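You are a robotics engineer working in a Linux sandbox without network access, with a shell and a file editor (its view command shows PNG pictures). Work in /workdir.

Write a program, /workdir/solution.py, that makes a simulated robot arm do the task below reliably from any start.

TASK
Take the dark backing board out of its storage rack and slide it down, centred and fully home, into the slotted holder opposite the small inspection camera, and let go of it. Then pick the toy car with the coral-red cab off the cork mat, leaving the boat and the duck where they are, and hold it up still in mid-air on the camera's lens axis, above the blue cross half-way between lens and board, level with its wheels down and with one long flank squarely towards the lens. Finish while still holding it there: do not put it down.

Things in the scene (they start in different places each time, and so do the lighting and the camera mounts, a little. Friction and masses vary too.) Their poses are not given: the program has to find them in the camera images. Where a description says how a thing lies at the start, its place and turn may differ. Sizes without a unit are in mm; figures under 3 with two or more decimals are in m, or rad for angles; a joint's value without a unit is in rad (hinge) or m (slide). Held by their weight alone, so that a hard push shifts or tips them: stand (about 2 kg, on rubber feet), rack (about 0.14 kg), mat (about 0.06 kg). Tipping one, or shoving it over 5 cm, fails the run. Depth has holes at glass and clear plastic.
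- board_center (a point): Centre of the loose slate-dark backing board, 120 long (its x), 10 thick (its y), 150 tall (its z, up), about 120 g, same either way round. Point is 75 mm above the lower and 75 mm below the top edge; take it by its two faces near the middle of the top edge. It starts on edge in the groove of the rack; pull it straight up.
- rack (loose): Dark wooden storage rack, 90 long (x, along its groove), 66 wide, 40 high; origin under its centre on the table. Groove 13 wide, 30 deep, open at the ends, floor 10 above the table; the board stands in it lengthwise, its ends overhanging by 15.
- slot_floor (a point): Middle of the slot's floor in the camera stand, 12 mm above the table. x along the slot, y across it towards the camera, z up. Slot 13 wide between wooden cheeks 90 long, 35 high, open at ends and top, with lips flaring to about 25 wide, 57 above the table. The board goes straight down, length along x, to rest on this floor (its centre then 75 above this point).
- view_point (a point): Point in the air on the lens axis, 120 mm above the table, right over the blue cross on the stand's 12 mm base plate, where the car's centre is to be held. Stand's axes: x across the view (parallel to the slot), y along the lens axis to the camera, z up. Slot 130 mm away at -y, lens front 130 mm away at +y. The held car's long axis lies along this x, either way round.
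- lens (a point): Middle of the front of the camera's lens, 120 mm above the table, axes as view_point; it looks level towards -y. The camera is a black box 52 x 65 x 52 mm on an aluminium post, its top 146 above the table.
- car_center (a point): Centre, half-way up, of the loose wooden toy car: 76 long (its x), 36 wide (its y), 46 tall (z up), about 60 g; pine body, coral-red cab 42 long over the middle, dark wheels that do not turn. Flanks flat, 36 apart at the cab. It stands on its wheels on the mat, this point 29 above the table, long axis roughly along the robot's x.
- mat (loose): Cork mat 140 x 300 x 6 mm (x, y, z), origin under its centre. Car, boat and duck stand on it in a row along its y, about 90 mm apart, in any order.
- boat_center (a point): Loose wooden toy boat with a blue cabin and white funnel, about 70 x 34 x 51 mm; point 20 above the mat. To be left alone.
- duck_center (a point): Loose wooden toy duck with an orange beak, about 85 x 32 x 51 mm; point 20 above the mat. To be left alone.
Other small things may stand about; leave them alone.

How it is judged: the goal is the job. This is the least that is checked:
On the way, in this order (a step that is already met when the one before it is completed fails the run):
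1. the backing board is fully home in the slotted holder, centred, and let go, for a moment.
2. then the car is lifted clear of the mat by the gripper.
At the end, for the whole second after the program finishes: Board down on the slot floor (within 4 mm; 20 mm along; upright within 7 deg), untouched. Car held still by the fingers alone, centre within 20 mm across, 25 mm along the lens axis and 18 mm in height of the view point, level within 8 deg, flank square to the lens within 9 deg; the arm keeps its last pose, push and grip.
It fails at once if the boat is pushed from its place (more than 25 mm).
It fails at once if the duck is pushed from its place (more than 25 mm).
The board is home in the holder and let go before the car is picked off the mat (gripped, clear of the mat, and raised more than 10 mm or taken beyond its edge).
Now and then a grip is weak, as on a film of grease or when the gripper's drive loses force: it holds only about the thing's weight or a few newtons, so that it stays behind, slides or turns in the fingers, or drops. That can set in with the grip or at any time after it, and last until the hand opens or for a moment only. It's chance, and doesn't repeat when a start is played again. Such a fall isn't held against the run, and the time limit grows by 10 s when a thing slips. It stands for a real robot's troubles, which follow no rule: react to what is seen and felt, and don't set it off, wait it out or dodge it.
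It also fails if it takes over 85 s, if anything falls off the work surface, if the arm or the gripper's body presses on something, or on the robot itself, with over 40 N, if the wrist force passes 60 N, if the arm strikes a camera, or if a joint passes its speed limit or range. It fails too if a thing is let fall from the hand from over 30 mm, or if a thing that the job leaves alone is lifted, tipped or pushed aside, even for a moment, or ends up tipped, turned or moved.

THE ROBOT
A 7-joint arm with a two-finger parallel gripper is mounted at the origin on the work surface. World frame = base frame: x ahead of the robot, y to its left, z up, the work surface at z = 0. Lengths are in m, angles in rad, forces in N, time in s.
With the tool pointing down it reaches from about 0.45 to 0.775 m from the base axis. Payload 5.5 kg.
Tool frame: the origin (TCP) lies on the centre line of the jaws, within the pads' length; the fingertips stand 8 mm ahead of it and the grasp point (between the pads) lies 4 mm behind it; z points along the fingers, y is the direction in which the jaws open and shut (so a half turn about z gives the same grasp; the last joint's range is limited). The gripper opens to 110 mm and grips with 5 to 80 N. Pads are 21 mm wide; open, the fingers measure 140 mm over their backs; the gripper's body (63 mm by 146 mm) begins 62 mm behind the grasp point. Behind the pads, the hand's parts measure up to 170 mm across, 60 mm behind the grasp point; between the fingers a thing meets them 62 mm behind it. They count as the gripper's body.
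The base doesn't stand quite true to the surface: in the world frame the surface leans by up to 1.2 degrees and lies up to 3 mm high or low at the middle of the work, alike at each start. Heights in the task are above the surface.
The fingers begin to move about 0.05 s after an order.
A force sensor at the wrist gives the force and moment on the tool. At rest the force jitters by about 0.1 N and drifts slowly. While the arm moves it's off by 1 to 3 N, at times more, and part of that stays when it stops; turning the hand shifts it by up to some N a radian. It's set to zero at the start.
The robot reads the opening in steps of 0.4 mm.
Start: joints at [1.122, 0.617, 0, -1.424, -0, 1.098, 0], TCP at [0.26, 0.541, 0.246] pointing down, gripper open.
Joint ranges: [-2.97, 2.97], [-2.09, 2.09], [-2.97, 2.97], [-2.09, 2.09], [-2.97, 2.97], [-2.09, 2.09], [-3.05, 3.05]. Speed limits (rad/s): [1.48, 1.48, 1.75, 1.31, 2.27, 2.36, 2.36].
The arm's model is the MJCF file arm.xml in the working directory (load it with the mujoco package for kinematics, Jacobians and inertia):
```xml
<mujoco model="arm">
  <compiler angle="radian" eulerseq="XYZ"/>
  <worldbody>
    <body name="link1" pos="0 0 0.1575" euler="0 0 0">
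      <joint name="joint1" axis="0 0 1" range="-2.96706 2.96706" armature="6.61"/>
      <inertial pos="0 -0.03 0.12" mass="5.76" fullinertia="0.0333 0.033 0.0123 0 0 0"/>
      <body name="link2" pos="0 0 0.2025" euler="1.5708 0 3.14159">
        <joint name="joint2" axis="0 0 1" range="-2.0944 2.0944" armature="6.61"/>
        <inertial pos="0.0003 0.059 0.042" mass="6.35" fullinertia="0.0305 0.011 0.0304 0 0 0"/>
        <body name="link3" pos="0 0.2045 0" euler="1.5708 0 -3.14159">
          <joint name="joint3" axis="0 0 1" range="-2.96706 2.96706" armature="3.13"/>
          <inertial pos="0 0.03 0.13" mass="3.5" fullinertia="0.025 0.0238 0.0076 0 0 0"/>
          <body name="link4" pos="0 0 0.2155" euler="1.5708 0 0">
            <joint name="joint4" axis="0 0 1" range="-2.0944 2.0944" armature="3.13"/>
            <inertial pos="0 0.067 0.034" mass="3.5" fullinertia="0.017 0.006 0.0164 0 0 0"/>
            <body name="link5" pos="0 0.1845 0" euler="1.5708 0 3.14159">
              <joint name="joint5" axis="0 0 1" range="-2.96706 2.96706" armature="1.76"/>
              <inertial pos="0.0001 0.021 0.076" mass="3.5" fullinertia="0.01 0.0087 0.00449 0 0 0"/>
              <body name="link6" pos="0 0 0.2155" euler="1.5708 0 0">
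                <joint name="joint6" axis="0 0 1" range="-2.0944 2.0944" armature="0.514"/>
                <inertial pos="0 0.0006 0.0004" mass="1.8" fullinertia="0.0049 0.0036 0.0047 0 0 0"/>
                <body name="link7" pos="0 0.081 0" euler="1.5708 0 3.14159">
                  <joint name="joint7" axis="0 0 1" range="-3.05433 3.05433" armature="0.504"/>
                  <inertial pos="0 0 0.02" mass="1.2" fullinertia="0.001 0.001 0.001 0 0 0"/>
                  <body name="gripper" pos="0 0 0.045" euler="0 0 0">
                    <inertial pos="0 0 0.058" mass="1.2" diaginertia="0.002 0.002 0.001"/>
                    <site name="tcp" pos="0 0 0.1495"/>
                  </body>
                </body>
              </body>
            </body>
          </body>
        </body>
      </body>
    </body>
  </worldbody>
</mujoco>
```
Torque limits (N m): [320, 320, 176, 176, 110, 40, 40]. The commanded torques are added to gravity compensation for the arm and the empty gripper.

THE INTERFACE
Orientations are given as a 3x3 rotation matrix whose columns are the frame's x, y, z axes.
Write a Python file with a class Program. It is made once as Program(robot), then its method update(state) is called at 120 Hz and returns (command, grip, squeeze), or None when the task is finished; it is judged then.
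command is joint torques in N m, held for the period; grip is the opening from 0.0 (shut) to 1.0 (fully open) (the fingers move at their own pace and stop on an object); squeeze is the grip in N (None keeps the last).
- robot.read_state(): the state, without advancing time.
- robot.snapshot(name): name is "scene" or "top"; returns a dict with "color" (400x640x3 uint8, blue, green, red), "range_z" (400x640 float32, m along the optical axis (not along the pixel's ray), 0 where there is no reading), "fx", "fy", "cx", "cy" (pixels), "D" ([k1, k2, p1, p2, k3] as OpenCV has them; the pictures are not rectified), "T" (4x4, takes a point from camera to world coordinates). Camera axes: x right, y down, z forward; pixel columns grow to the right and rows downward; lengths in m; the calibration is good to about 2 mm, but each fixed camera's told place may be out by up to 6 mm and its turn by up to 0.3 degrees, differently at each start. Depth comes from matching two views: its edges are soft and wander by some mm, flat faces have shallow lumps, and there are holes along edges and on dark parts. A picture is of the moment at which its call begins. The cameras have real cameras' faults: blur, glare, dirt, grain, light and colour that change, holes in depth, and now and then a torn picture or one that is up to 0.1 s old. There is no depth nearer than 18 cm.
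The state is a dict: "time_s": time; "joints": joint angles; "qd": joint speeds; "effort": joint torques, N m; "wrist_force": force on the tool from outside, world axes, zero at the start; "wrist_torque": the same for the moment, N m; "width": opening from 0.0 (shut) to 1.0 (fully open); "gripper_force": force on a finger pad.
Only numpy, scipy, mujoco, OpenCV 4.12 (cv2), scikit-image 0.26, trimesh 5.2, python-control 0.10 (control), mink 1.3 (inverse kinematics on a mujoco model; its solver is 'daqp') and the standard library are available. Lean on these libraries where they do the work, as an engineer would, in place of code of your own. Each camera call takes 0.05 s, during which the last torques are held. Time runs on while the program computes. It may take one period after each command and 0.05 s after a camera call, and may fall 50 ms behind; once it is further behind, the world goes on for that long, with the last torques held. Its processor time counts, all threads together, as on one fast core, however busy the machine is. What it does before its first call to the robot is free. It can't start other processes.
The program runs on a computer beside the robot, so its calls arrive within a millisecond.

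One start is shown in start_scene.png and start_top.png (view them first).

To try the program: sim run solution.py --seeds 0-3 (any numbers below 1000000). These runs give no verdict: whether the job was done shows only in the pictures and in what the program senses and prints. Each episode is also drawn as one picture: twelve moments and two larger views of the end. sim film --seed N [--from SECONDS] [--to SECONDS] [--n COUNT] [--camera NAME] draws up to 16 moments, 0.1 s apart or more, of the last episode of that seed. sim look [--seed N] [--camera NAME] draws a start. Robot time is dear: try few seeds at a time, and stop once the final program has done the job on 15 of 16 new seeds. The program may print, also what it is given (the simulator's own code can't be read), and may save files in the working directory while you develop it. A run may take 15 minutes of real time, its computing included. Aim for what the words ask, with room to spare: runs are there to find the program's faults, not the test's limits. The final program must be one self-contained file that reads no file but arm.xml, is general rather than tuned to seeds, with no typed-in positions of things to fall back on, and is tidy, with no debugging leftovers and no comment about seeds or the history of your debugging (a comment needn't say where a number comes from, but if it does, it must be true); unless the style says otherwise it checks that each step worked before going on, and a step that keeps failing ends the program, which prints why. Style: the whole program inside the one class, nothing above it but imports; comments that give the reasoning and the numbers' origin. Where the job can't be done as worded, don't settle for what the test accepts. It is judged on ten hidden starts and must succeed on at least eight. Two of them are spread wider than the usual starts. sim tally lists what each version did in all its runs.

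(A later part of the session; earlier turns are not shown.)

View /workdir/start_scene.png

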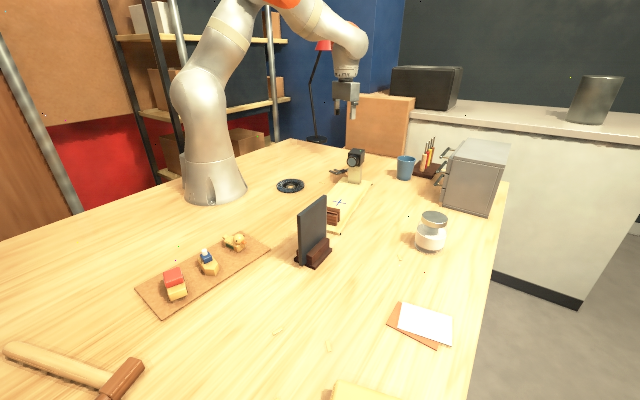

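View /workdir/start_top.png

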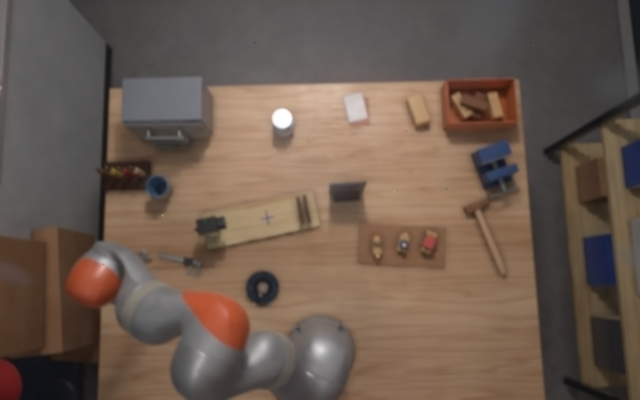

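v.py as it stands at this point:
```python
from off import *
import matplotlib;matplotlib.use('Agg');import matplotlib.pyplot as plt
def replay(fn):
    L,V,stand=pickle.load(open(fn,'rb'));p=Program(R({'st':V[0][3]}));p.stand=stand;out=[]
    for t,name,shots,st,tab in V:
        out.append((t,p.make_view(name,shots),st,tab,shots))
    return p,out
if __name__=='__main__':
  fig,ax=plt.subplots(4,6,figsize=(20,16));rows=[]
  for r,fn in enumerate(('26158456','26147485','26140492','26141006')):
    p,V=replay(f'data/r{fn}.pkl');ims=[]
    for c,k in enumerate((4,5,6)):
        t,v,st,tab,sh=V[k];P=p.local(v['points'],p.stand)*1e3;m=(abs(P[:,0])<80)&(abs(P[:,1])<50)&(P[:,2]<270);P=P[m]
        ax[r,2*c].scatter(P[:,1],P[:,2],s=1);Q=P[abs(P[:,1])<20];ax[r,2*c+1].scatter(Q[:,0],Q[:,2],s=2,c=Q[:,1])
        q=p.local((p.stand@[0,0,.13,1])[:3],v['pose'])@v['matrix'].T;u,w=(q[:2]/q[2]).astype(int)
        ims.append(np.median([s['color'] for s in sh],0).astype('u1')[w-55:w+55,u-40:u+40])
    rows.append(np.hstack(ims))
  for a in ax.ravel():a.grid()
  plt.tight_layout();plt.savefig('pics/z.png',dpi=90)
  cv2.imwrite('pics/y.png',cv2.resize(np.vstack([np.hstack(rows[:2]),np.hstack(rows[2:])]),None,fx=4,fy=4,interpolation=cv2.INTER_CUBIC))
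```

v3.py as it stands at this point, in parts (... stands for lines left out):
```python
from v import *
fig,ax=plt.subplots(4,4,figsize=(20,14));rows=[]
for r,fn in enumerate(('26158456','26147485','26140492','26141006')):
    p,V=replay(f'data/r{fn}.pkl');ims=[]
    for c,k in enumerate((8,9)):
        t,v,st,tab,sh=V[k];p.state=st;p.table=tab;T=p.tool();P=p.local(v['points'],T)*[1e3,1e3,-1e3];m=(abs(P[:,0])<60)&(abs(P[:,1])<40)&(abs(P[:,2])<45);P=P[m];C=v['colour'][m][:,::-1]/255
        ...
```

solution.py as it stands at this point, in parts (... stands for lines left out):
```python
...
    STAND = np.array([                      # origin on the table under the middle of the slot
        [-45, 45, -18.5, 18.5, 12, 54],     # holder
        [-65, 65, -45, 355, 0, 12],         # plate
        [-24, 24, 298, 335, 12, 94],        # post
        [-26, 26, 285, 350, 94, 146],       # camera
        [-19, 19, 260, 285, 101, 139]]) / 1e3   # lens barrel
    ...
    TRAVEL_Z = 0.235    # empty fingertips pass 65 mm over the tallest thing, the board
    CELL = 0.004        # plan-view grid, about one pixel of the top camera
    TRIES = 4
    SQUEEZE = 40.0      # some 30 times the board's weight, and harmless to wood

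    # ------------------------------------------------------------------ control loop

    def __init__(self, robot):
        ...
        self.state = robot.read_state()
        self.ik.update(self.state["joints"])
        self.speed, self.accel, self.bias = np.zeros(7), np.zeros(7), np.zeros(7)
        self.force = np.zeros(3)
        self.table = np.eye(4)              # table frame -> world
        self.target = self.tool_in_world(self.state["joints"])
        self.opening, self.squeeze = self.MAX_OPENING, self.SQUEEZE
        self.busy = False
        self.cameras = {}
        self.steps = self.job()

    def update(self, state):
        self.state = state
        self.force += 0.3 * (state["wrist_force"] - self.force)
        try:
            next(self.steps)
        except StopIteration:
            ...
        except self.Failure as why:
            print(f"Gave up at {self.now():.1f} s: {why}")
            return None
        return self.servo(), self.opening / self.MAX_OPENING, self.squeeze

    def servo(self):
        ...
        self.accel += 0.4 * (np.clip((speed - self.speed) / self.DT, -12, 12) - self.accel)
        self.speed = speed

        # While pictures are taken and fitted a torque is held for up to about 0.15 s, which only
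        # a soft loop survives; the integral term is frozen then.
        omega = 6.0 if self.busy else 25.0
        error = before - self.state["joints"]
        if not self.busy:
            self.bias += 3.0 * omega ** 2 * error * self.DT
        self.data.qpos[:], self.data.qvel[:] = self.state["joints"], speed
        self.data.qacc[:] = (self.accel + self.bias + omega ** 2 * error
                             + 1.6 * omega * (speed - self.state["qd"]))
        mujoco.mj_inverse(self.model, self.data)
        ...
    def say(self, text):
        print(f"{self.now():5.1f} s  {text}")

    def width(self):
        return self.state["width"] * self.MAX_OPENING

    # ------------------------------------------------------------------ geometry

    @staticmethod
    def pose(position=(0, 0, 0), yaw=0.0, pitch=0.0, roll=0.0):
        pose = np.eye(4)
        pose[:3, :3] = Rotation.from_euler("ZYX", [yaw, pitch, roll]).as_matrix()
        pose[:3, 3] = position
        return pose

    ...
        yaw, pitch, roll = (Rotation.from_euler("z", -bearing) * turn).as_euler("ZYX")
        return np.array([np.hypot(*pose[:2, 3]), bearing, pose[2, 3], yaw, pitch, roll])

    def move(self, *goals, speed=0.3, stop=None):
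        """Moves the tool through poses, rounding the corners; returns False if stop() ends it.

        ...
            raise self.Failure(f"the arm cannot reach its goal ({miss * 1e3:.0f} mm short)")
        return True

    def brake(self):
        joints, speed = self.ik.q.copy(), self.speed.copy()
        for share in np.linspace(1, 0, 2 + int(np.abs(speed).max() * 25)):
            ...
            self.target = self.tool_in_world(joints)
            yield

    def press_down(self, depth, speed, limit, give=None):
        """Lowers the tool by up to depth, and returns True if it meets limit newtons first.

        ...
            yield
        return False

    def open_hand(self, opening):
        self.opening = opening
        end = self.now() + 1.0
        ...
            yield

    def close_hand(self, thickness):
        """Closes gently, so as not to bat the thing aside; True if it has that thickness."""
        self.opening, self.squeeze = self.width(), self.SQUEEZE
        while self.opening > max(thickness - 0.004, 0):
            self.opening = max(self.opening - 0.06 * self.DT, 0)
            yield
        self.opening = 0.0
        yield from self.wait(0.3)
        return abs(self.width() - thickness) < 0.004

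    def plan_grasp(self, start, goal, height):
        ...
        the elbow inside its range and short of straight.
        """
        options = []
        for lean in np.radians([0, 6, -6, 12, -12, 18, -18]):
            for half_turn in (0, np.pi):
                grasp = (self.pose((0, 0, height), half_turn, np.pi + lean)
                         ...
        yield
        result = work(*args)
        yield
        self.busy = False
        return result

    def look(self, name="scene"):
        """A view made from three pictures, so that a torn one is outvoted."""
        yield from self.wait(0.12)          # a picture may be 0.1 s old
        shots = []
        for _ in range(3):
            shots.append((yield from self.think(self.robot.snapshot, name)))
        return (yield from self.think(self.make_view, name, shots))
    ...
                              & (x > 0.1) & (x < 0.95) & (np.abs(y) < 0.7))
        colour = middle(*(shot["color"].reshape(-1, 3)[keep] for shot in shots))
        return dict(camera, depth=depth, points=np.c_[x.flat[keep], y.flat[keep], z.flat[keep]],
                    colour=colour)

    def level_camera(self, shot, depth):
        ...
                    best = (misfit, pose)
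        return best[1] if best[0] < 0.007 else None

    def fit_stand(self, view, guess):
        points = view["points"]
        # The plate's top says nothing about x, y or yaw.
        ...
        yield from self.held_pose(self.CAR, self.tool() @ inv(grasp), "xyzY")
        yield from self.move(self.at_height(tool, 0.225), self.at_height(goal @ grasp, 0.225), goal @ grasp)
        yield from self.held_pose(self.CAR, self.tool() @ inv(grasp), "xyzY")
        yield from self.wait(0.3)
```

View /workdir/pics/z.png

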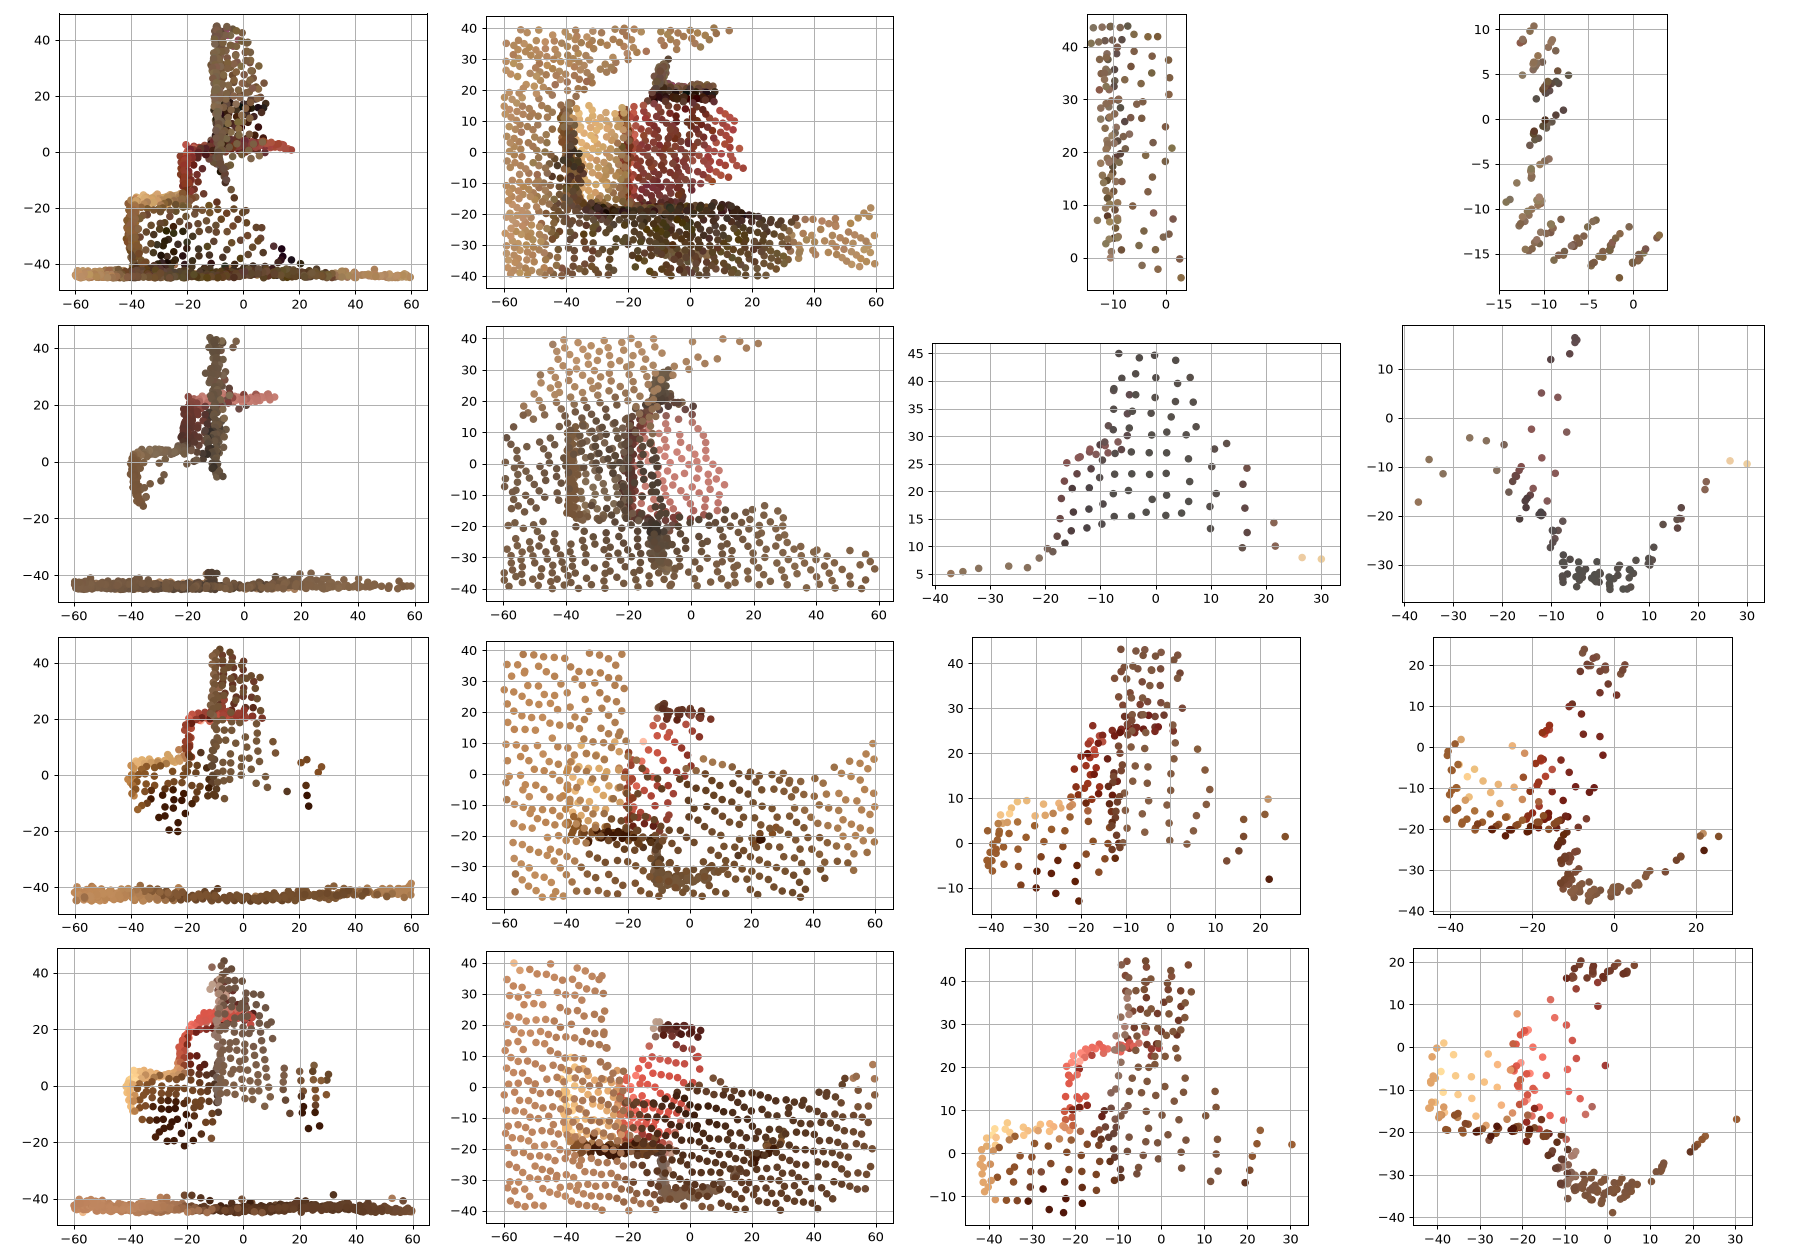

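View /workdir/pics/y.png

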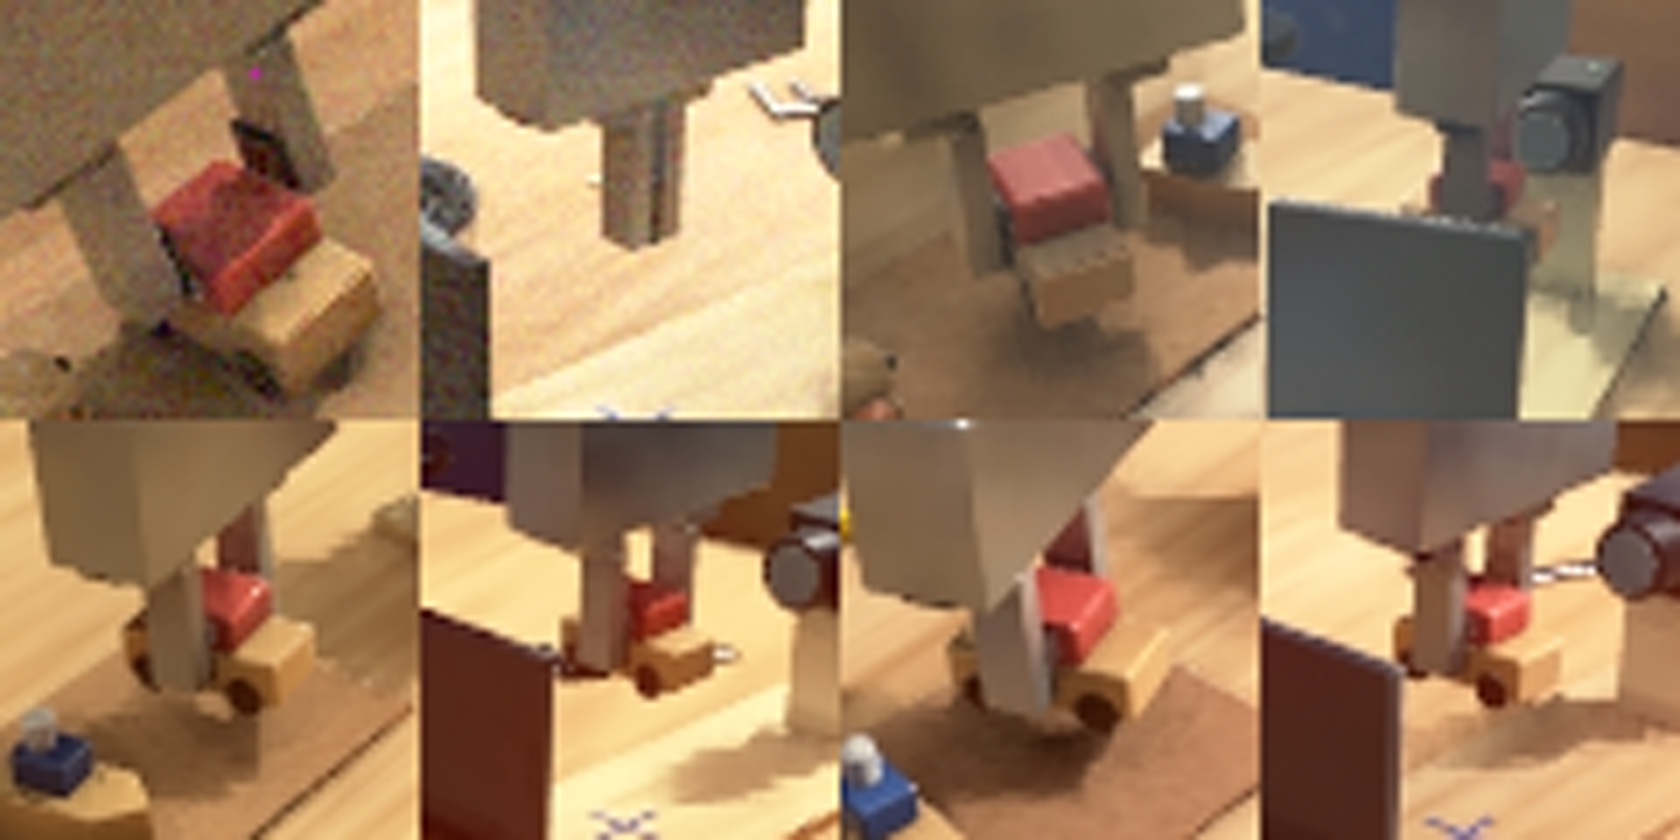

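```bash
cd /workdir; python - <<'E'
s=open('solution.py').read()
def rep(a,b):
    global s
    assert s.count(a)==1,(s.count(a),a)
    s=s.replace(a,b)
def between(a,b,new):
    global s
    i=s.index(a);j=s.index(b,i) if b else len(s)
    s=s[:i]+new+s[j:]
rep("[-24, 24, 298, 335, 12, 94],","[-24, 24, 299, 335, 12, 94],")
rep("    TRIES = 4\n    SQUEEZE = 40.0      # some 30 times the board's weight, and harmless to wood\n",
"    TRIES = 5\n    SQUEEZE = 40.0      # some 30 times the board's weight, and harmless to wood\n")
rep("        self.force = np.zeros(3)\n","        self.force, self.slow_force = np.zeros(3), np.zeros(3)\n")
rep("        self.busy = False\n        self.cameras = {}\n","""        self.busy, self.omega = False, 25.0
        self.cameras = {}
        self.stand = None                   # the stand's pose
        self.clutter = None                 # points of what stands on the table, seen from above
""")
rep("        self.opening, self.squeeze = self.MAX_OPENING, self.SQUEEZE\n","        self.opening = self.MAX_OPENING\n")
rep("self.opening / self.MAX_OPENING, self.squeeze","self.opening / self.MAX_OPENING, self.SQUEEZE")
rep("self.opening, self.squeeze = self.width(), self.SQUEEZE","self.opening = self.width()")
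rep("""        self.force += 0.3 * (state["wrist_force"] - self.force)
""","""        self.force += 0.3 * (state["wrist_force"] - self.force)              # over 0.03 s
        self.slow_force += 0.07 * (state["wrist_force"] - self.slow_force)   # over 0.12 s
""")
between("        # While pictures are taken","        self.data.qpos[:], self.data.qvel","""        # While pictures are taken and fitted a torque is held for up to about 0.15 s, which only
        # a soft loop survives. It stiffens again gradually, so as not to jolt the load. The
        # integral term is for the load's weight, so it learns only while the speed is steady.
        self.omega = omega = 6.0 if self.busy else min(self.omega + 1.0, 25.0)
        error = before - self.state["joints"]
        if omega > 20 and np.abs(self.accel).max() < 0.2:
            self.bias += 3.0 * omega ** 2 * error * self.DT
""")
between("    def width(self):","    # ------------------------------------------------------------------ geometry",'''    def width(self):
        return self.state["width"] * self.MAX_OPENING

    def holds(self, thickness):
        return abs(self.width() - thickness) < 0.004

    def firm(self, thickness):
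        return self.holds(thickness) and self.state["gripper_force"] > self.SQUEEZE / 2

''')
between("    def move(self","    def brake(self)",'''    def from_polar(self, r, bearing, z, yaw, pitch, roll):
        place = (r * np.cos(bearing), r * np.sin(bearing), z)
        return self.pose(place, bearing + yaw, pitch, roll) @ np.diag([-1.0, 1, -1, 1])

    def move(self, *goals, speed=0.3, stop=None):
        """Moves the tool through poses, rounding the corners; returns False if stop() ends it.

        Legs are minimum-jerk arcs about the base, as a chord would cut into the zone the arm
        cannot reach. Each leg starts when the one before it has 6 % of its way left.
        """
        points = np.array([self.polar(pose) for pose in (self.aim(), *goals)])
        legs = np.diff(points, axis=0)
        length = np.linalg.norm(legs[:, :3] * [1, points[:, 0].max(), 1], axis=1)
        # Peak speed is 1.9 times the mean. These spans keep the joints within about 3/4 of their
        # speed limits and the acceleration under 1.2 m/s^2, which adds little to a load's weight.
        spans = np.max([length / speed, np.sqrt(5 * length) + 0.05, np.abs(legs[:, 1]) / 0.55,
                        np.abs(legs[:, 3:]).max(1) / 0.9], axis=0)
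        starts = np.r_[0, np.cumsum(0.8 * spans[:-1])]
        for t in np.arange(0, (starts + spans).max() + self.DT, self.DT):
            # Inertia and the sensor's errors change the force more slowly than a collision does.
            bump = np.linalg.norm(self.force - self.slow_force) > 15
            if bump or (stop and stop()):
                yield from self.brake()
                if not stop:
                    raise self.Failure("the hand ran into something")
                return False
            u = np.clip((t - starts) / spans, 0, 1)
            done = u ** 3 * (10 - 15 * u + 6 * u * u)
            self.target = self.table @ self.from_polar(*(points[0] + done @ legs))
            yield
        yield from self.wait(0.05)
        miss, turn = self.gap(self.tool(), goals[-1])
        if miss > 0.008 or turn > 0.05:
            raise self.Failure(f"the arm cannot reach its goal ({miss * 1e3:.0f} mm short)")
        return True

    def rise(self, z, stop=None):
        """Lifts the tool straight up to a height, unless it is there already."""
        aim = self.aim()
        return aim[2, 3] >= z or (yield from self.move(self.at_height(aim, z), stop=stop))

    def tallest_under(self, points, tools, half_x, half_y):
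        """The highest of the points that a rectangle round the tool sweeps over on a route."""
        tallest = 0.0
        for a, b in zip(tools, tools[1:]):
            for step in np.linspace(self.polar(a), self.polar(b), 3 + int(self.gap(a, b)[0] / 0.012)):
                frame = self.from_polar(*step[:4], 0, 0)
                x, y, _ = np.abs(self.local(points, frame)).T
                tallest = points[(x < half_x) & (y < half_y), 2].max(initial=tallest)
        return tallest

''')
between("    def press_down","    def open_hand",'''    def press_down(self, z, speed, limit, yielding=False):
        """Lowers the tool towards a height, and returns True if it meets limit newtons first.

        If yielding, it gives way to forces along the jaws' axis, so that a chamfer can guide it.
        """
        yield from self.wait(0.2)
        zero = self.slow_force.copy()       # the sensor's offset changes with the hand's pose
        up, across, rate = self.table[:3, 2], self.target[:3, 1].copy(), 0.0
        while (left := self.aim()[2, 3] - z) > 0:
            force = self.force - zero
            if force @ up > limit:
                return True
            rate = min(rate + 0.3 * self.DT, speed, 0.006 + np.sqrt(0.4 * left))
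            self.target[:3, 3] -= up * rate * self.DT * np.clip(1.3 - force @ up / limit, 0.3, 1)
            if yielding:
                side = force @ across       # under 1.5 N is within the sensor's error
                self.target[:3, 3] += across * 0.003 * (side - np.clip(side, -1.5, 1.5)) * self.DT
            yield
        return False

''')
rep("True if it has that thickness.","True if it is firmly held.")
rep("        yield from self.wait(0.3)\n        return abs(self.width() - thickness) < 0.004","        yield from self.wait(0.2)\n        return self.firm(thickness)")
rep("[0, 6, -6, 12, -12, 18, -18]","[0, 6, -6, 12, -12]")
rep("        yield from self.wait(0.12)          # a picture may be 0.1 s old\n        shots = []\n","        yield from self.wait(0.15)          # a picture may be 0.1 s old\n        shots = []\n")
rep("colour=colour)","colour=colour, tool=self.tool())")
between("    def fit_stand",None,'''    def fit_stand(self, points, guess, gates=(0.025, 0.010, 0.005)):
        points = points[(points[:, 2] < 0.009) | (points[:, 2] > 0.017)]    # not the plate's top
        return self.fit(points, self.STAND, guess, "xyZ", gates)

    def find_board(self, scene, *others):
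        """The pose of the board standing free, found by its size and checked in the scene view."""
        points = scene["points"][scene["points"][:, 2] > 0.062]     # above rack and holder
        for view in (scene, *others):
            for centre, length, width, yaw in self.tall_things(view):
                if not (0.085 < length < 0.15 and width < 0.04):
                    continue
                pose = self.pose((*centre, 0.085), yaw)
                pose = self.fit(points, self.BOARD, pose, "xyZ", (0.025, 0.008))
                pose = self.fit_board(scene, points, pose, "yXZ")
                if pose is not None:
                    return pose
        return None

    def fit_board(self, view, points, guess, free):
        """Fits the board's plane, then its outline in that plane; None if it is not there."""
        near = self.local(self.near(points, self.BOARD, guess, 0.012), guess)
        if len(near) < 40:
            return None
        # A thin slab fits with either face on the points: start with the one facing the camera.
        eye = self.local(view["eye"], guess)
        if abs(eye[1]) > 0.2 * abs(eye[0]):
            guess = guess @ self.pose((0, np.median(near[:, 1]) - 0.005 * np.sign(eye[1]), 0))
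        pose = self.fit(points, self.BOARD, guess, free, (0.004, 0.004))

        slab = self.local(points, pose)
        slab = slab[(np.abs(slab) < [0.12, 0.008, 0.14]).all(1)][:, ::2]
        blobs = self.blobs(slab)
        if not blobs:
            return None
        x, z = slab[max(blobs, key=len)].T
        # The tightest rectangle gives the turn. Its sides blur alike, so their middle is the
        # centre; the lower edge may be hidden, so the height is taken from the top edge.
        turns = np.radians(np.arange(-25, 25.1, 0.5))[:, None]
        u, v = x * np.cos(turns) - z * np.sin(turns), x * np.sin(turns) + z * np.cos(turns)
        k = np.argmin(np.ptp(u, axis=1) * np.ptp(v, axis=1))
        left, right = np.percentile(u[k], [0.5, 99.5])
        along = (left + right) / 2 if right - left > 0.1 else 0.0
        pose = (pose @ self.pose(pitch=turns[k, 0])
                @ self.pose((along, 0, np.percentile(v[k], 99) - 0.074)))
        return pose if self.agreement(view, self.BOARD, pose) > 0.8 else None

    def beside_hand(self, view, tool, floor):
        """The points round the hand that are above floor and not the hand's own."""
        points = view["points"][view["points"][:, 2] > floor]
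        points = points[np.linalg.norm(points[:, :2] - tool[:2, 3], axis=1) < 0.13]
        return points[self.distance(self.local(points, tool), self.hand_shape()) > 0.005]

    def board_in_hand(self, view, expected):
        return self.fit_board(view, self.beside_hand(view, view["tool"], 0.062), expected, "y")

    def car_in_hand(self, view, grasp):
        """How the car is displaced from its place in the grasp; None if it cannot be seen."""
        tool = self.fit(view["points"], self.hand_shape(), view["tool"], "xyz", (0.008, 0.004))
        expected = tool @ np.linalg.inv(grasp)
        points = self.beside_hand(view, tool, expected[2, 3] - 0.032)
        points = points[(np.abs(self.local(points, expected)) < [0.05, 0.023, 0.04]).all(1)]
        best = (0.0, None)
        for slide in (0.0, 0.008, 0.016, 0.024):
            pose = self.fit(points, self.CAR, expected @ self.pose((0, 0, -slide)), "xzY", (0.008,))
            on = (np.abs(self.distance(self.local(points, pose), self.CAR)) < 0.003).sum()
            score = on * self.agreement(view, self.CAR, pose, 0.004)
            if on >= 40 and score > 1.1 * best[0]:      # a near tie goes to the lesser slide
                best = (score, np.linalg.inv(expected) @ pose)
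        return best[1]

    def calibrate(self, view):
        """Shifts the table frame so that the gripper is seen where the joints put it."""
        seen = self.fit(view["points"], self.hand_shape(), view["tool"], "xyz", (0.018, 0.008, 0.004))
        shift = seen[:3, 3] - view["tool"][:3, 3]
        if np.linalg.norm(shift) > 0.02 or self.agreement(view, self.HOUSING, seen) < 0.8:
            return False
        self.table = self.table @ self.pose(-shift)
        return True

    def find_car(self, view, tolerance):
        """Tries the shape of the car, on its wheels, on the low things in view, reddest first."""
        low = (view["points"][:, 2] > 0.028) & (view["points"][:, 2] < 0.1)
        points, (blue, green, red) = view["points"][low], view["colour"][low].T.astype(float)
        # Coral is red over equal green and blue; pine and orange have more green than blue.
        coral = (red - green - np.abs(green - blue)) / (red + green + blue + 60)
        blobs = [b for b in self.blobs(points)
                 if 0.025 < np.ptp(points[b, :2], axis=0).max() < 0.11
                 and 0.04 < points[b, 2].max() < 0.07]
        blobs.sort(key=lambda b: -np.percentile(coral[b], 75))
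        above = view["points"][view["points"][:, 2] > 0.016]
        for blob in blobs[:4]:
            roof = blob[points[blob, 2] > np.percentile(points[blob, 2], 95) - 0.007]
            guess = self.pose(np.median(points[roof], axis=0) - [0, 0, 0.023])
            close = self.near(above, self.CAR, guess, 0.03)
            turns = [guess @ self.pose(yaw=yaw) for yaw in np.radians(np.arange(-90, 90, 15))]
            pose = min(turns, key=lambda p: np.minimum(
                np.abs(self.distance(self.local(close, p), self.CAR)), 0.008).sum())
            pose = self.fit(close, self.CAR, pose, "xyzZ", (0.012, 0.006, 0.004))
            if np.median(coral[roof]) > 0.04 and self.agreement(view, self.CAR, pose, tolerance) > 0.8:
                return pose
        return None

    # ------------------------------------------------------------------ the job

    def job(self):
        parked = self.target.copy()
        board = yield from self.survey()
        yield from self.mount_board(board)
        yield from self.present_car(parked)

    def survey(self):
        """Finds the table, the stand and the clutter, and returns the board's pose."""
        for _ in range(self.TRIES):
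            self.cameras.clear()
            top, scene = (yield from self.look("top")), (yield from self.look())
            guess = yield from self.think(self.find_stand, top)
            board = yield from self.think(self.find_board, scene, top)
            if guess is not None and board is not None:
                break
        else:
            raise self.Failure("cannot find the " + ("stand" if guess is None else "board"))
        # The two cameras' tilt errors are independent, so their mean plane is the better one.
        self.table = self.plane_frame((top["plane"] + scene["plane"]) / 2)
        self.stand = yield from self.think(self.fit_stand, scene["points"], guess)

        # The stand, seen by both, brings the top camera into line with the scene camera.
        from_top = yield from self.think(self.fit_stand, top["points"], guess)
        shift = (self.stand - from_top)[:3] @ (*self.VIEW_POINT, 1)
        self.cameras["top"]["eye"] += shift
        self.cameras["top"]["pose"][:3, 3] += shift
        points = top["points"][(top["points"][:, 2] > 0.025) & (top["points"][:, 2] < 0.2)] + shift
        self.clutter = points[self.distance(self.local(points, board), self.BOARD) > 0.022]
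        return board

    def board_is_home(self, board):
        """The slot has 3 mm of play; a board that is not in it stands 35 mm or more too high."""
        along, across, height = self.local(board[:3, 3], self.stand)
        return (abs(along) < 0.009 and abs(across) < 0.008 and board[2, 2] > np.cos(np.radians(6.5))
                and abs(height - self.SLOT_FLOOR - 0.075) < 0.006)

    def board_goal(self):
        return self.stand @ self.pose((0, 0, self.SLOT_FLOOR + 0.075))

    def mount_board(self, board):
        for _ in range(self.TRIES):
            start = self.pose(board[:3, 3], np.arctan2(board[1, 0], board[0, 0]))
            # The grasp is 50 mm down from the top edge, 12 short of the palm: a board that is
            # carried low and slides then lands while it is still between the fingers.
            grasp, _ = self.plan_grasp(start, self.board_goal(), 0.025)
            tool = start @ grasp
            self.opening = 0.045
            yield from self.move(self.at_height(tool, tool[2, 3] + 0.09), speed=0.4)
            if not (yield from self.think(self.calibrate, (yield from self.look()))):
                self.say("the gripper was not recognised; looking again")
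                continue
            yield from self.move(self.at_height(tool, tool[2, 3] + 0.068))
            if not (yield from self.press_down(tool[2, 3], 0.08, 6)):
                yield from self.handle_board(grasp)
            yield from self.open_hand(0.045)
            yield from self.rise(self.TRAVEL_Z)
            for _ in range(2):
                board = yield from self.think(self.find_board, (yield from self.look()))
                if board is not None:
                    break
            else:
                raise self.Failure("the board is not standing; lying flat it is wider than the jaws")
            if self.board_is_home(board):
                self.say("the board is home and let go")
                return
        raise self.Failure("the board could not be put into the holder")

    def handle_board(self, grasp):
        """From jaws astride the board to jaws astride it in the slot, or until it is lost.

        Putting it into the slot and recovering from a slip end alike: the board is lowered
        until it stands on something, and the jaws open just enough to keep it from toppling.
        """
        held = np.linalg.inv(grasp)
        for _ in range(self.TRIES):
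            if not ((yield from self.close_hand(0.010)) and (yield from self.carry_board(grasp))):
                self.say("the grip on the board is weak or has slipped; setting it down")
            if not self.holds(0.010):
                return
            on_table = grasp[2, 3] + 0.075      # the tool's height with the board on the table
            if not (yield from self.press_down(on_table + self.SLOT_FLOOR + 0.005, 0.035, 7, True)):
                yield from self.press_down(on_table - 0.004, 0.012, 5, True)
            yield from self.open_hand(0.020)
            view = yield from self.look()
            board = yield from self.think(self.board_in_hand, view, view["tool"] @ held)
            if board is None:
                yield from self.move(self.at_height(self.aim(), self.aim()[2, 3] + 0.005))
            elif self.board_is_home(board):
                return
            else:
                yield from self.move(board @ grasp)

    def carry_board(self, grasp):
        """Brings the board to just over the slot, in stages; False as soon as it has slipped."""
        held = np.linalg.inv(grasp)
        on_table = grasp[2, 3] + 0.075

        def weak():
            return not self.firm(0.010)

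        def inspect():
            view = yield from self.look()
            expected = view["tool"] @ held
            seen = yield from self.think(self.board_in_hand, view, expected)
            if seen is None or weak():
                return view, None
            # An unmoved board reads within about 5 mm along, 3 mm in height and 3 degrees.
            along, _, height = np.abs(self.local(seen[:3, 3], expected))
            moved = along > 0.012 or height > 0.006 or self.gap(seen, expected)[1] > np.radians(6)
            return view, None if moved else seen

        def goal():
            ends = [self.board_goal() @ self.pose(yaw=yaw) @ grasp for yaw in (0, np.pi)]
            return min(ends, key=lambda end: abs(self.polar(end)[3] - self.polar(self.aim())[3])
                       + 10 * (abs(self.polar(end)[3]) > 2.8))

        # First 20 mm, which leaves it guided by the 30 mm groove should it stay behind.
        if not (yield from self.rise(self.aim()[2, 3] + 0.02, weak)):
            return False
        if (yield from inspect())[1] is None:
            return False

        # Then across, 9 mm over what is in the way, to a stop 70 mm short of the slot.
        if np.linalg.norm((goal() - self.aim())[:2, 3]) > 0.08:
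            short = self.pose(-0.07 * self.stand[:3, 1]) @ goal()
            tallest = yield from self.think(self.tallest_under, self.clutter,
                                            [self.aim(), short], 0.07, 0.015)
            # The top camera's blur lowers narrow things; toys and lips are 57 mm high.
            tallest = max(tallest, self.LIP_TOP) if tallest > 0.048 else 0.040
            if not (yield from self.rise(on_table + tallest + 0.009, weak)):
                return False
            short[2, 3] = self.aim()[2, 3]
            for unloading in (0.8, 1.5, np.inf):    # N; the board weighs 1.2, but alarms may be false
                yield from self.wait(0.25)
                zero = self.slow_force[2]
                there = yield from self.move(
                    short, speed=0.2, stop=lambda: weak() or self.slow_force[2] - zero > unloading)
                if weak() or (yield from inspect())[1] is None:
                    return False
                if there:
                    break

        # Last over the lips, where board and holder are seen side by side and errors cancel.
        if not ((yield from self.rise(on_table + self.LIP_TOP + 0.009, weak))
                and (yield from self.move(self.at_height(goal(), self.aim()[2, 3]), stop=weak))):
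            return False
        view, seen = yield from inspect()
        if seen is None:
            return False
        points = self.near(view["points"], self.STAND, self.stand, 0.012)
        points = points[self.distance(self.local(points, seen), self.BOARD) > 0.008]
        stand = yield from self.think(self.fit_stand, points, self.stand, (0.010, 0.005))
        self.stand = self.fit(points[points[:, 2] > 0.02], self.STAND[:1], stand, "y", (0.004,))
        offset = seen[:3, 3] - (view["tool"] @ held)[:3, 3]
        yield from self.move(self.at_height(self.pose(-offset) @ goal(), self.aim()[2, 3]))
        return True

    def locate_car(self, parked):
        """Returns the car's pose and the points of everything else."""
        for name, tolerance in (("scene", 0.004), ("scene", 0.005), ("scene", 0.005), ("top", 0.008)):
            view = yield from self.look(name)
            car = yield from self.think(self.find_car, view, tolerance)
            if car is not None:
                points = view["points"][(view["points"][:, 2] > 0.025) & (view["points"][:, 2] < 0.2)]
                points = np.vstack([points, self.clutter])[::2]
                return car, points[self.distance(self.local(points, car), self.CAR) > 0.012]
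            # The arm may be in the way; at its start pose it hides nothing from either camera.
            yield from self.move(np.linalg.inv(self.table) @ parked, speed=0.4)
        raise self.Failure("cannot see the car standing on its wheels")

    def car_route(self, obstacles, start, end):
        """Tool poses from above start to above end, by the lowest route: a fall is then short.

        The ways tried are straight, and round either end of the board.
        """
        def beside(x, y):
            return self.pose(self.stand[:3, :3] @ (x, y - self.VIEW_POINT[1], 0)) @ end

        routes = []
        for way in [[]] + [[beside(x, -0.09), beside(x, 0.12)] for x in (0.13, -0.13)]:
            if all(0.43 < np.hypot(*tool[:2, 3]) < 0.76 for tool in way):
                tools = [start, *way, end]
                # Car and fingers hang 25 mm below the tool point and the housing starts 60 mm
                # above it; each gets 15 mm of room all round.
                z = max(self.tallest_under(obstacles, tools, 0.053, 0.048) + 0.040,
                        self.tallest_under(obstacles, tools, 0.047, 0.088) - 0.045, 0.095)
                routes.append((z + 0.01 * len(way), [self.at_height(tool, z) for tool in tools]))
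        return min(routes, key=lambda route: route[0])[1]

    def car_sits_well(self, grasp):
        """True or False by feel and sight; None if the grip feels firm but the car is hidden."""
        shift = yield from self.think(self.car_in_hand, (yield from self.look()), grasp)
        if not self.firm(0.036):
            return False
        if shift is None:
            return None
        # An unmoved car reads within about 4 mm and 8 degrees.
        distance, turn = self.gap(shift, np.eye(4))
        return bool(distance < 0.008 and turn < np.radians(12))

    def carry_car(self, grasp, route, end):
        """From closing the jaws to holding the car at the view point; False if it has slipped."""
        def weak():
            return not self.firm(0.036)

        def dropped():
            return not self.holds(0.036)

        if not ((yield from self.close_hand(0.036))
                and (yield from self.rise(self.aim()[2, 3] + 0.015, weak))
                and (yield from self.car_sits_well(grasp)) is not False
                and (yield from self.rise(route[0][2, 3], weak))):
            return False
        # From here the next safe place to set it down is the plate under the view point.
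        if not (yield from self.move(*route[1:], end, speed=0.22, stop=dropped)):
            return False
        well = yield from self.car_sits_well(grasp)
        if well is None:                    # hidden by the board: show it over the top edge
            yield from self.rise(end[2, 3] + 0.04)
            well = yield from self.car_sits_well(grasp)
            yield from self.move(end)
        yield from self.wait(0.4)           # for the servo to stiffen and the arm to settle
        return bool(well) and self.firm(0.036)

    def present_car(self, parked):
        for _ in range(self.TRIES):
            car, obstacles = yield from self.locate_car(parked)
            # Gripped 5 mm above its centre the car hangs level, and the pads pass between its wheels.
            grasp, goal = self.plan_grasp(car, self.stand @ self.pose(self.VIEW_POINT), 0.005)
            tool, end = car @ grasp, goal @ grasp
            if self.tallest_under(obstacles, [tool, tool], 0.035, 0.078) > tool[2, 3] + 0.055:
                raise self.Failure("the car is too close to something tall for the hand to fit")
            route = yield from self.think(self.car_route, obstacles, tool, end)

            self.opening = 0.052            # 8 mm each side, as the other toys stand close
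            yield from self.move(self.at_height(tool, self.TRAVEL_Z),
                                 self.at_height(tool, tool[2, 3] + 0.048))
            if not (yield from self.press_down(tool[2, 3], 0.05, 4)):
                if (yield from self.carry_car(grasp, route, end)):
                    self.say("holding the car at the view point")
                    return
                self.say("the grip on the car is weak or has slipped; taking it afresh")
                if self.holds(0.036):
                    # No lower than puts its wheels on the mat (6 mm) or the plate (12 mm).
                    on_plate = self.distance(self.local(self.at_height(self.aim(), 0.006)[None, :3, 3],
                                                        self.stand), self.STAND[1:2])[0] < 0
                    floor = 0.012 if on_plate else min(car[2, 3] - 0.023, 0.006)
                    yield from self.press_down(floor + 0.020 + grasp[2, 3], 0.04, 4)
                yield from self.open_hand(0.052)
            yield from self.rise(self.TRAVEL_Z)
        raise self.Failure("the car could not be brought to the view point")
''')
open('solution.py','w').write(s)
E
cat > o2.py <<'E'
from v import *
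inv=np.linalg.inv
for i in range(12):
    d=load(i);p=Program(R(d));top=p.make_view('top',d['top'][:3]);sc=p.make_view('scene',d['scene'][:3])
    b=p.find_board(sc,top);c=p.find_car(sc,.004);ct=p.find_car(top,.008)
    print(i,f(b),f(c),f(ct))
for fn in ('26158456','26147485','26140492','26141006'):
    p,V=replay(f'data/r{fn}.pkl');print(fn)
    def sel(k):
        t,v,st,tab,sh=V[k];p.state=st;p.table=tab;v['tool']=p.tool();return v
    gb=p.pose((0,0,.04),0,np.pi)@p.pose((0,0,.004));gc=p.pose((0,0,.005),0,np.pi)@p.pose((0,0,.004))
    for k in(3,4,5):
        v=sel(k);e=v['tool']@inv(gb)
        for dz,pit in((0,0),(.02,.2)):
            s=p.board_in_hand(v,e@p.pose((0,0,dz),pitch=pit));print('  hand',k,None if s is None else f(inv(e)@s),end='')
        print()
    v=sel(6);b=p.find_board(v);print('  home',f(inv(p.stand)@b),p.board_is_home(b))
    for k in(8,9):
        v=sel(k)
        for dz,pit in((0,0),(.012,0),(.005,.3)):
            t=time.time();s=p.car_in_hand(v,inv(p.pose((0,0,dz),pitch=pit))@gc);print('  car',k,f(s) if s is None else f(s)[[0,2,4]],int((time.time()-t)*1e3),end='')
        print()
E
OMP_NUM_THREADS=1 python o2.py
```

```text
0 [ 580.2 -148.2   86.8  107.4   -0.5   -0.1] [ 405.4 -418.1   29.2    9.     0.     0. ] [ 415.1 -419.6   25.2    5.5    0.     0. ]
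1 [ 592.  -299.2   86.6   82.5    0.    -0.1] [ 410.2 -215.9   28.   -19.1    0.     0. ] [ 404.9 -204.6   22.4  -17.6    0.     0. ]
2 [ 575.2 -222.7   86.5   70.9   -0.5    0.1] [434.8 -68.5  27.1  -4.8   0.    0. ] [437.6 -65.3  28.3  14.8   0.    0. ]
3 [ 615.5 -183.8   86.6   59.8    0.     0.3] [ 432.7 -198.4   27.7   19.7    0.     0. ] [ 437.4 -208.2   28.9   20.6    0.     0. ]
4 [ 625.2 -223.9   86.4   96.8    0.    -0.3] [ 450.5 -164.    28.7    6.5    0.     0. ] [ 450.8 -162.    27.    11.3    0.     0. ]
5 [ 651.5 -249.3   86.2   80.8   -0.    -0.6] [ 426.8 -306.7   28.5   10.6    0.     0. ] [ 425.3 -308.8   26.5    8.     0.     0. ]
6 [609.1 -78.   85.9  71.6   0.5  -0. ] [ 380.  -247.4   28.5  -13.8    0.     0. ] [ 377.3 -256.6   24.9  -13.8    0.     0. ]
7 [564.2 -68.   86.8 100.9   1.   -0.8] [ 417.  -113.3   27.8    1.     0.     0. ] [ 418.7 -118.3   27.5    5.     0.     0. ]
8 [ 670.6 -237.5   85.8   58.6    0.    -0.2] [ 527.8 -330.    29.    11.5    0.     0. ] [ 521.9 -331.2   27.5   13.8    0.     0. ]
9 [589.4 -78.2  86.2  89.1   0.5   0.1] [ 469.2 -292.1   28.4    6.9    0.     0. ] [ 479.1 -295.2   25.2   17.5    0.     0. ]
10 [ 646.5 -153.1   87.   108.2   -1.5    0.4] [ 488.5 -399.3   29.    35.7    0.     0. ] [ 478.8 -398.6   23.4   34.6    0.     0. ]
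11 [ 590.9 -228.6   86.8   52.7    0.     0. ] [ 430.2 -136.9   30.    58.3    0.     0. ] None
26158456
  hand 3 [ 0.   0.5  0.9 -0.   0.  -0. ]  hand 3 [-0.2  0.4  1.1 -0.   0.5  0. ]
  hand 4 [ 4.2 -0.1  0.6 -0.   0.   0. ]  hand 4 [ 4.2 -0.1  0.6 -0.  -0.  -0. ]
  hand 5 [ 3.2  0.2  1.3  0.  -0.5 -0. ]  hand 5 [ 3.2  0.2  1.3  0.  -0.5 -0. ]
  home [  -1.9    0.3   88.3 -179.7   -0.    -0. ] True
  car 8 [  1.9 -20.    1. ] 141  car 8 [  1.  -31.7   2. ] 104  car 8 [  8.1 -23.3 -15. ] 110
  car 9 None 29  car 9 None 28  car 9 None 29
26147485
  hand 3 [ 0.2  0.   0.8 -0.   0.   0. ]  hand 3 [ 0.2  0.   0.8 -0.  -0.  -0. ]
  hand 4 [-4.2 -1.4 -0.5 -0.   0.   0. ]  hand 4 [-4.1 -1.4 -0.5 -0.  -0.  -0. ]
  hand 5 [-4.9 -0.3 -0.2  0.  -0.5 -0. ]  hand 5 [-4.9 -0.3 -0.3 -0.  -0.5 -0. ]
  home [-1.5 -0.2 84.6 -0.5 -0.  -0.1] True
  car 8 [-0.  -0.4 -0.3] 67  car 8 [ -0.  -12.4  -0.3] 72  car 8 [  1.6  -5.2 -17.3] 64
  car 9 None 31  car 9 None 38  car 9 None 33
26140492
  hand 3 [-0.2  0.4  1.7  0.   0.  -0. ]  hand 3 [-0.2  0.4  1.7  0.  -0.  -0. ]
  hand 4 [ 0.3 -1.5 -1.1 -0.   1.  -0. ]  hand 4 [ 0.3 -1.6 -1.2 -0.   1.   0. ]
  hand 5 [-0.4 -1.5  0.3  0.   2.   0. ]  hand 5 [-0.4 -1.5  0.3 -0.   2.   0. ]
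  home [   1.4   -5.5   85.1 -173.5    0.     0.9] True
  car 8 [ 0.8 -1.1 -3.8] 61  car 8 [  0.8 -13.1  -3.8] 61  car 8 [  2.6  -5.7 -21.1] 64
  car 9 [ 0.5 -0.2 -6.5] 53  car 9 [  0.1 -12.7  -8.2] 56  car 9 [  2.   -5.  -24.3] 56
26141006
  hand 3 [-0.7 -0.4  1.1 -0.   0.   0. ]  hand 3 [-0.7 -0.5  1.1 -0.  -0.  -0. ]
  hand 4 [ 5.5 -1.7 -2.4  0.   0.   0. ]  hand 4 [ 5.5 -1.7 -2.4  0.  -0.  -0. ]
  hand 5 [ 5.1 -2.  -0.3  0.   1.5  0. ]  hand 5 [ 5.2 -2.  -0.   0.   2.  -0. ]
  home [  0.4   0.2  86.9 180.    0.5  -0. ] True
  car 8 [2.3 1.6 3.2] 73  car 8 [  2.3 -10.4   3.3] 74  car 8 [  3.2  -2.4 -13.4] 69
  car 9 [ 2.9  1.1 -2.2] 59  car 9 [  2.8 -10.8  -2.2] 58  car 9 [  3.7  -2.4 -17.5] 69
```

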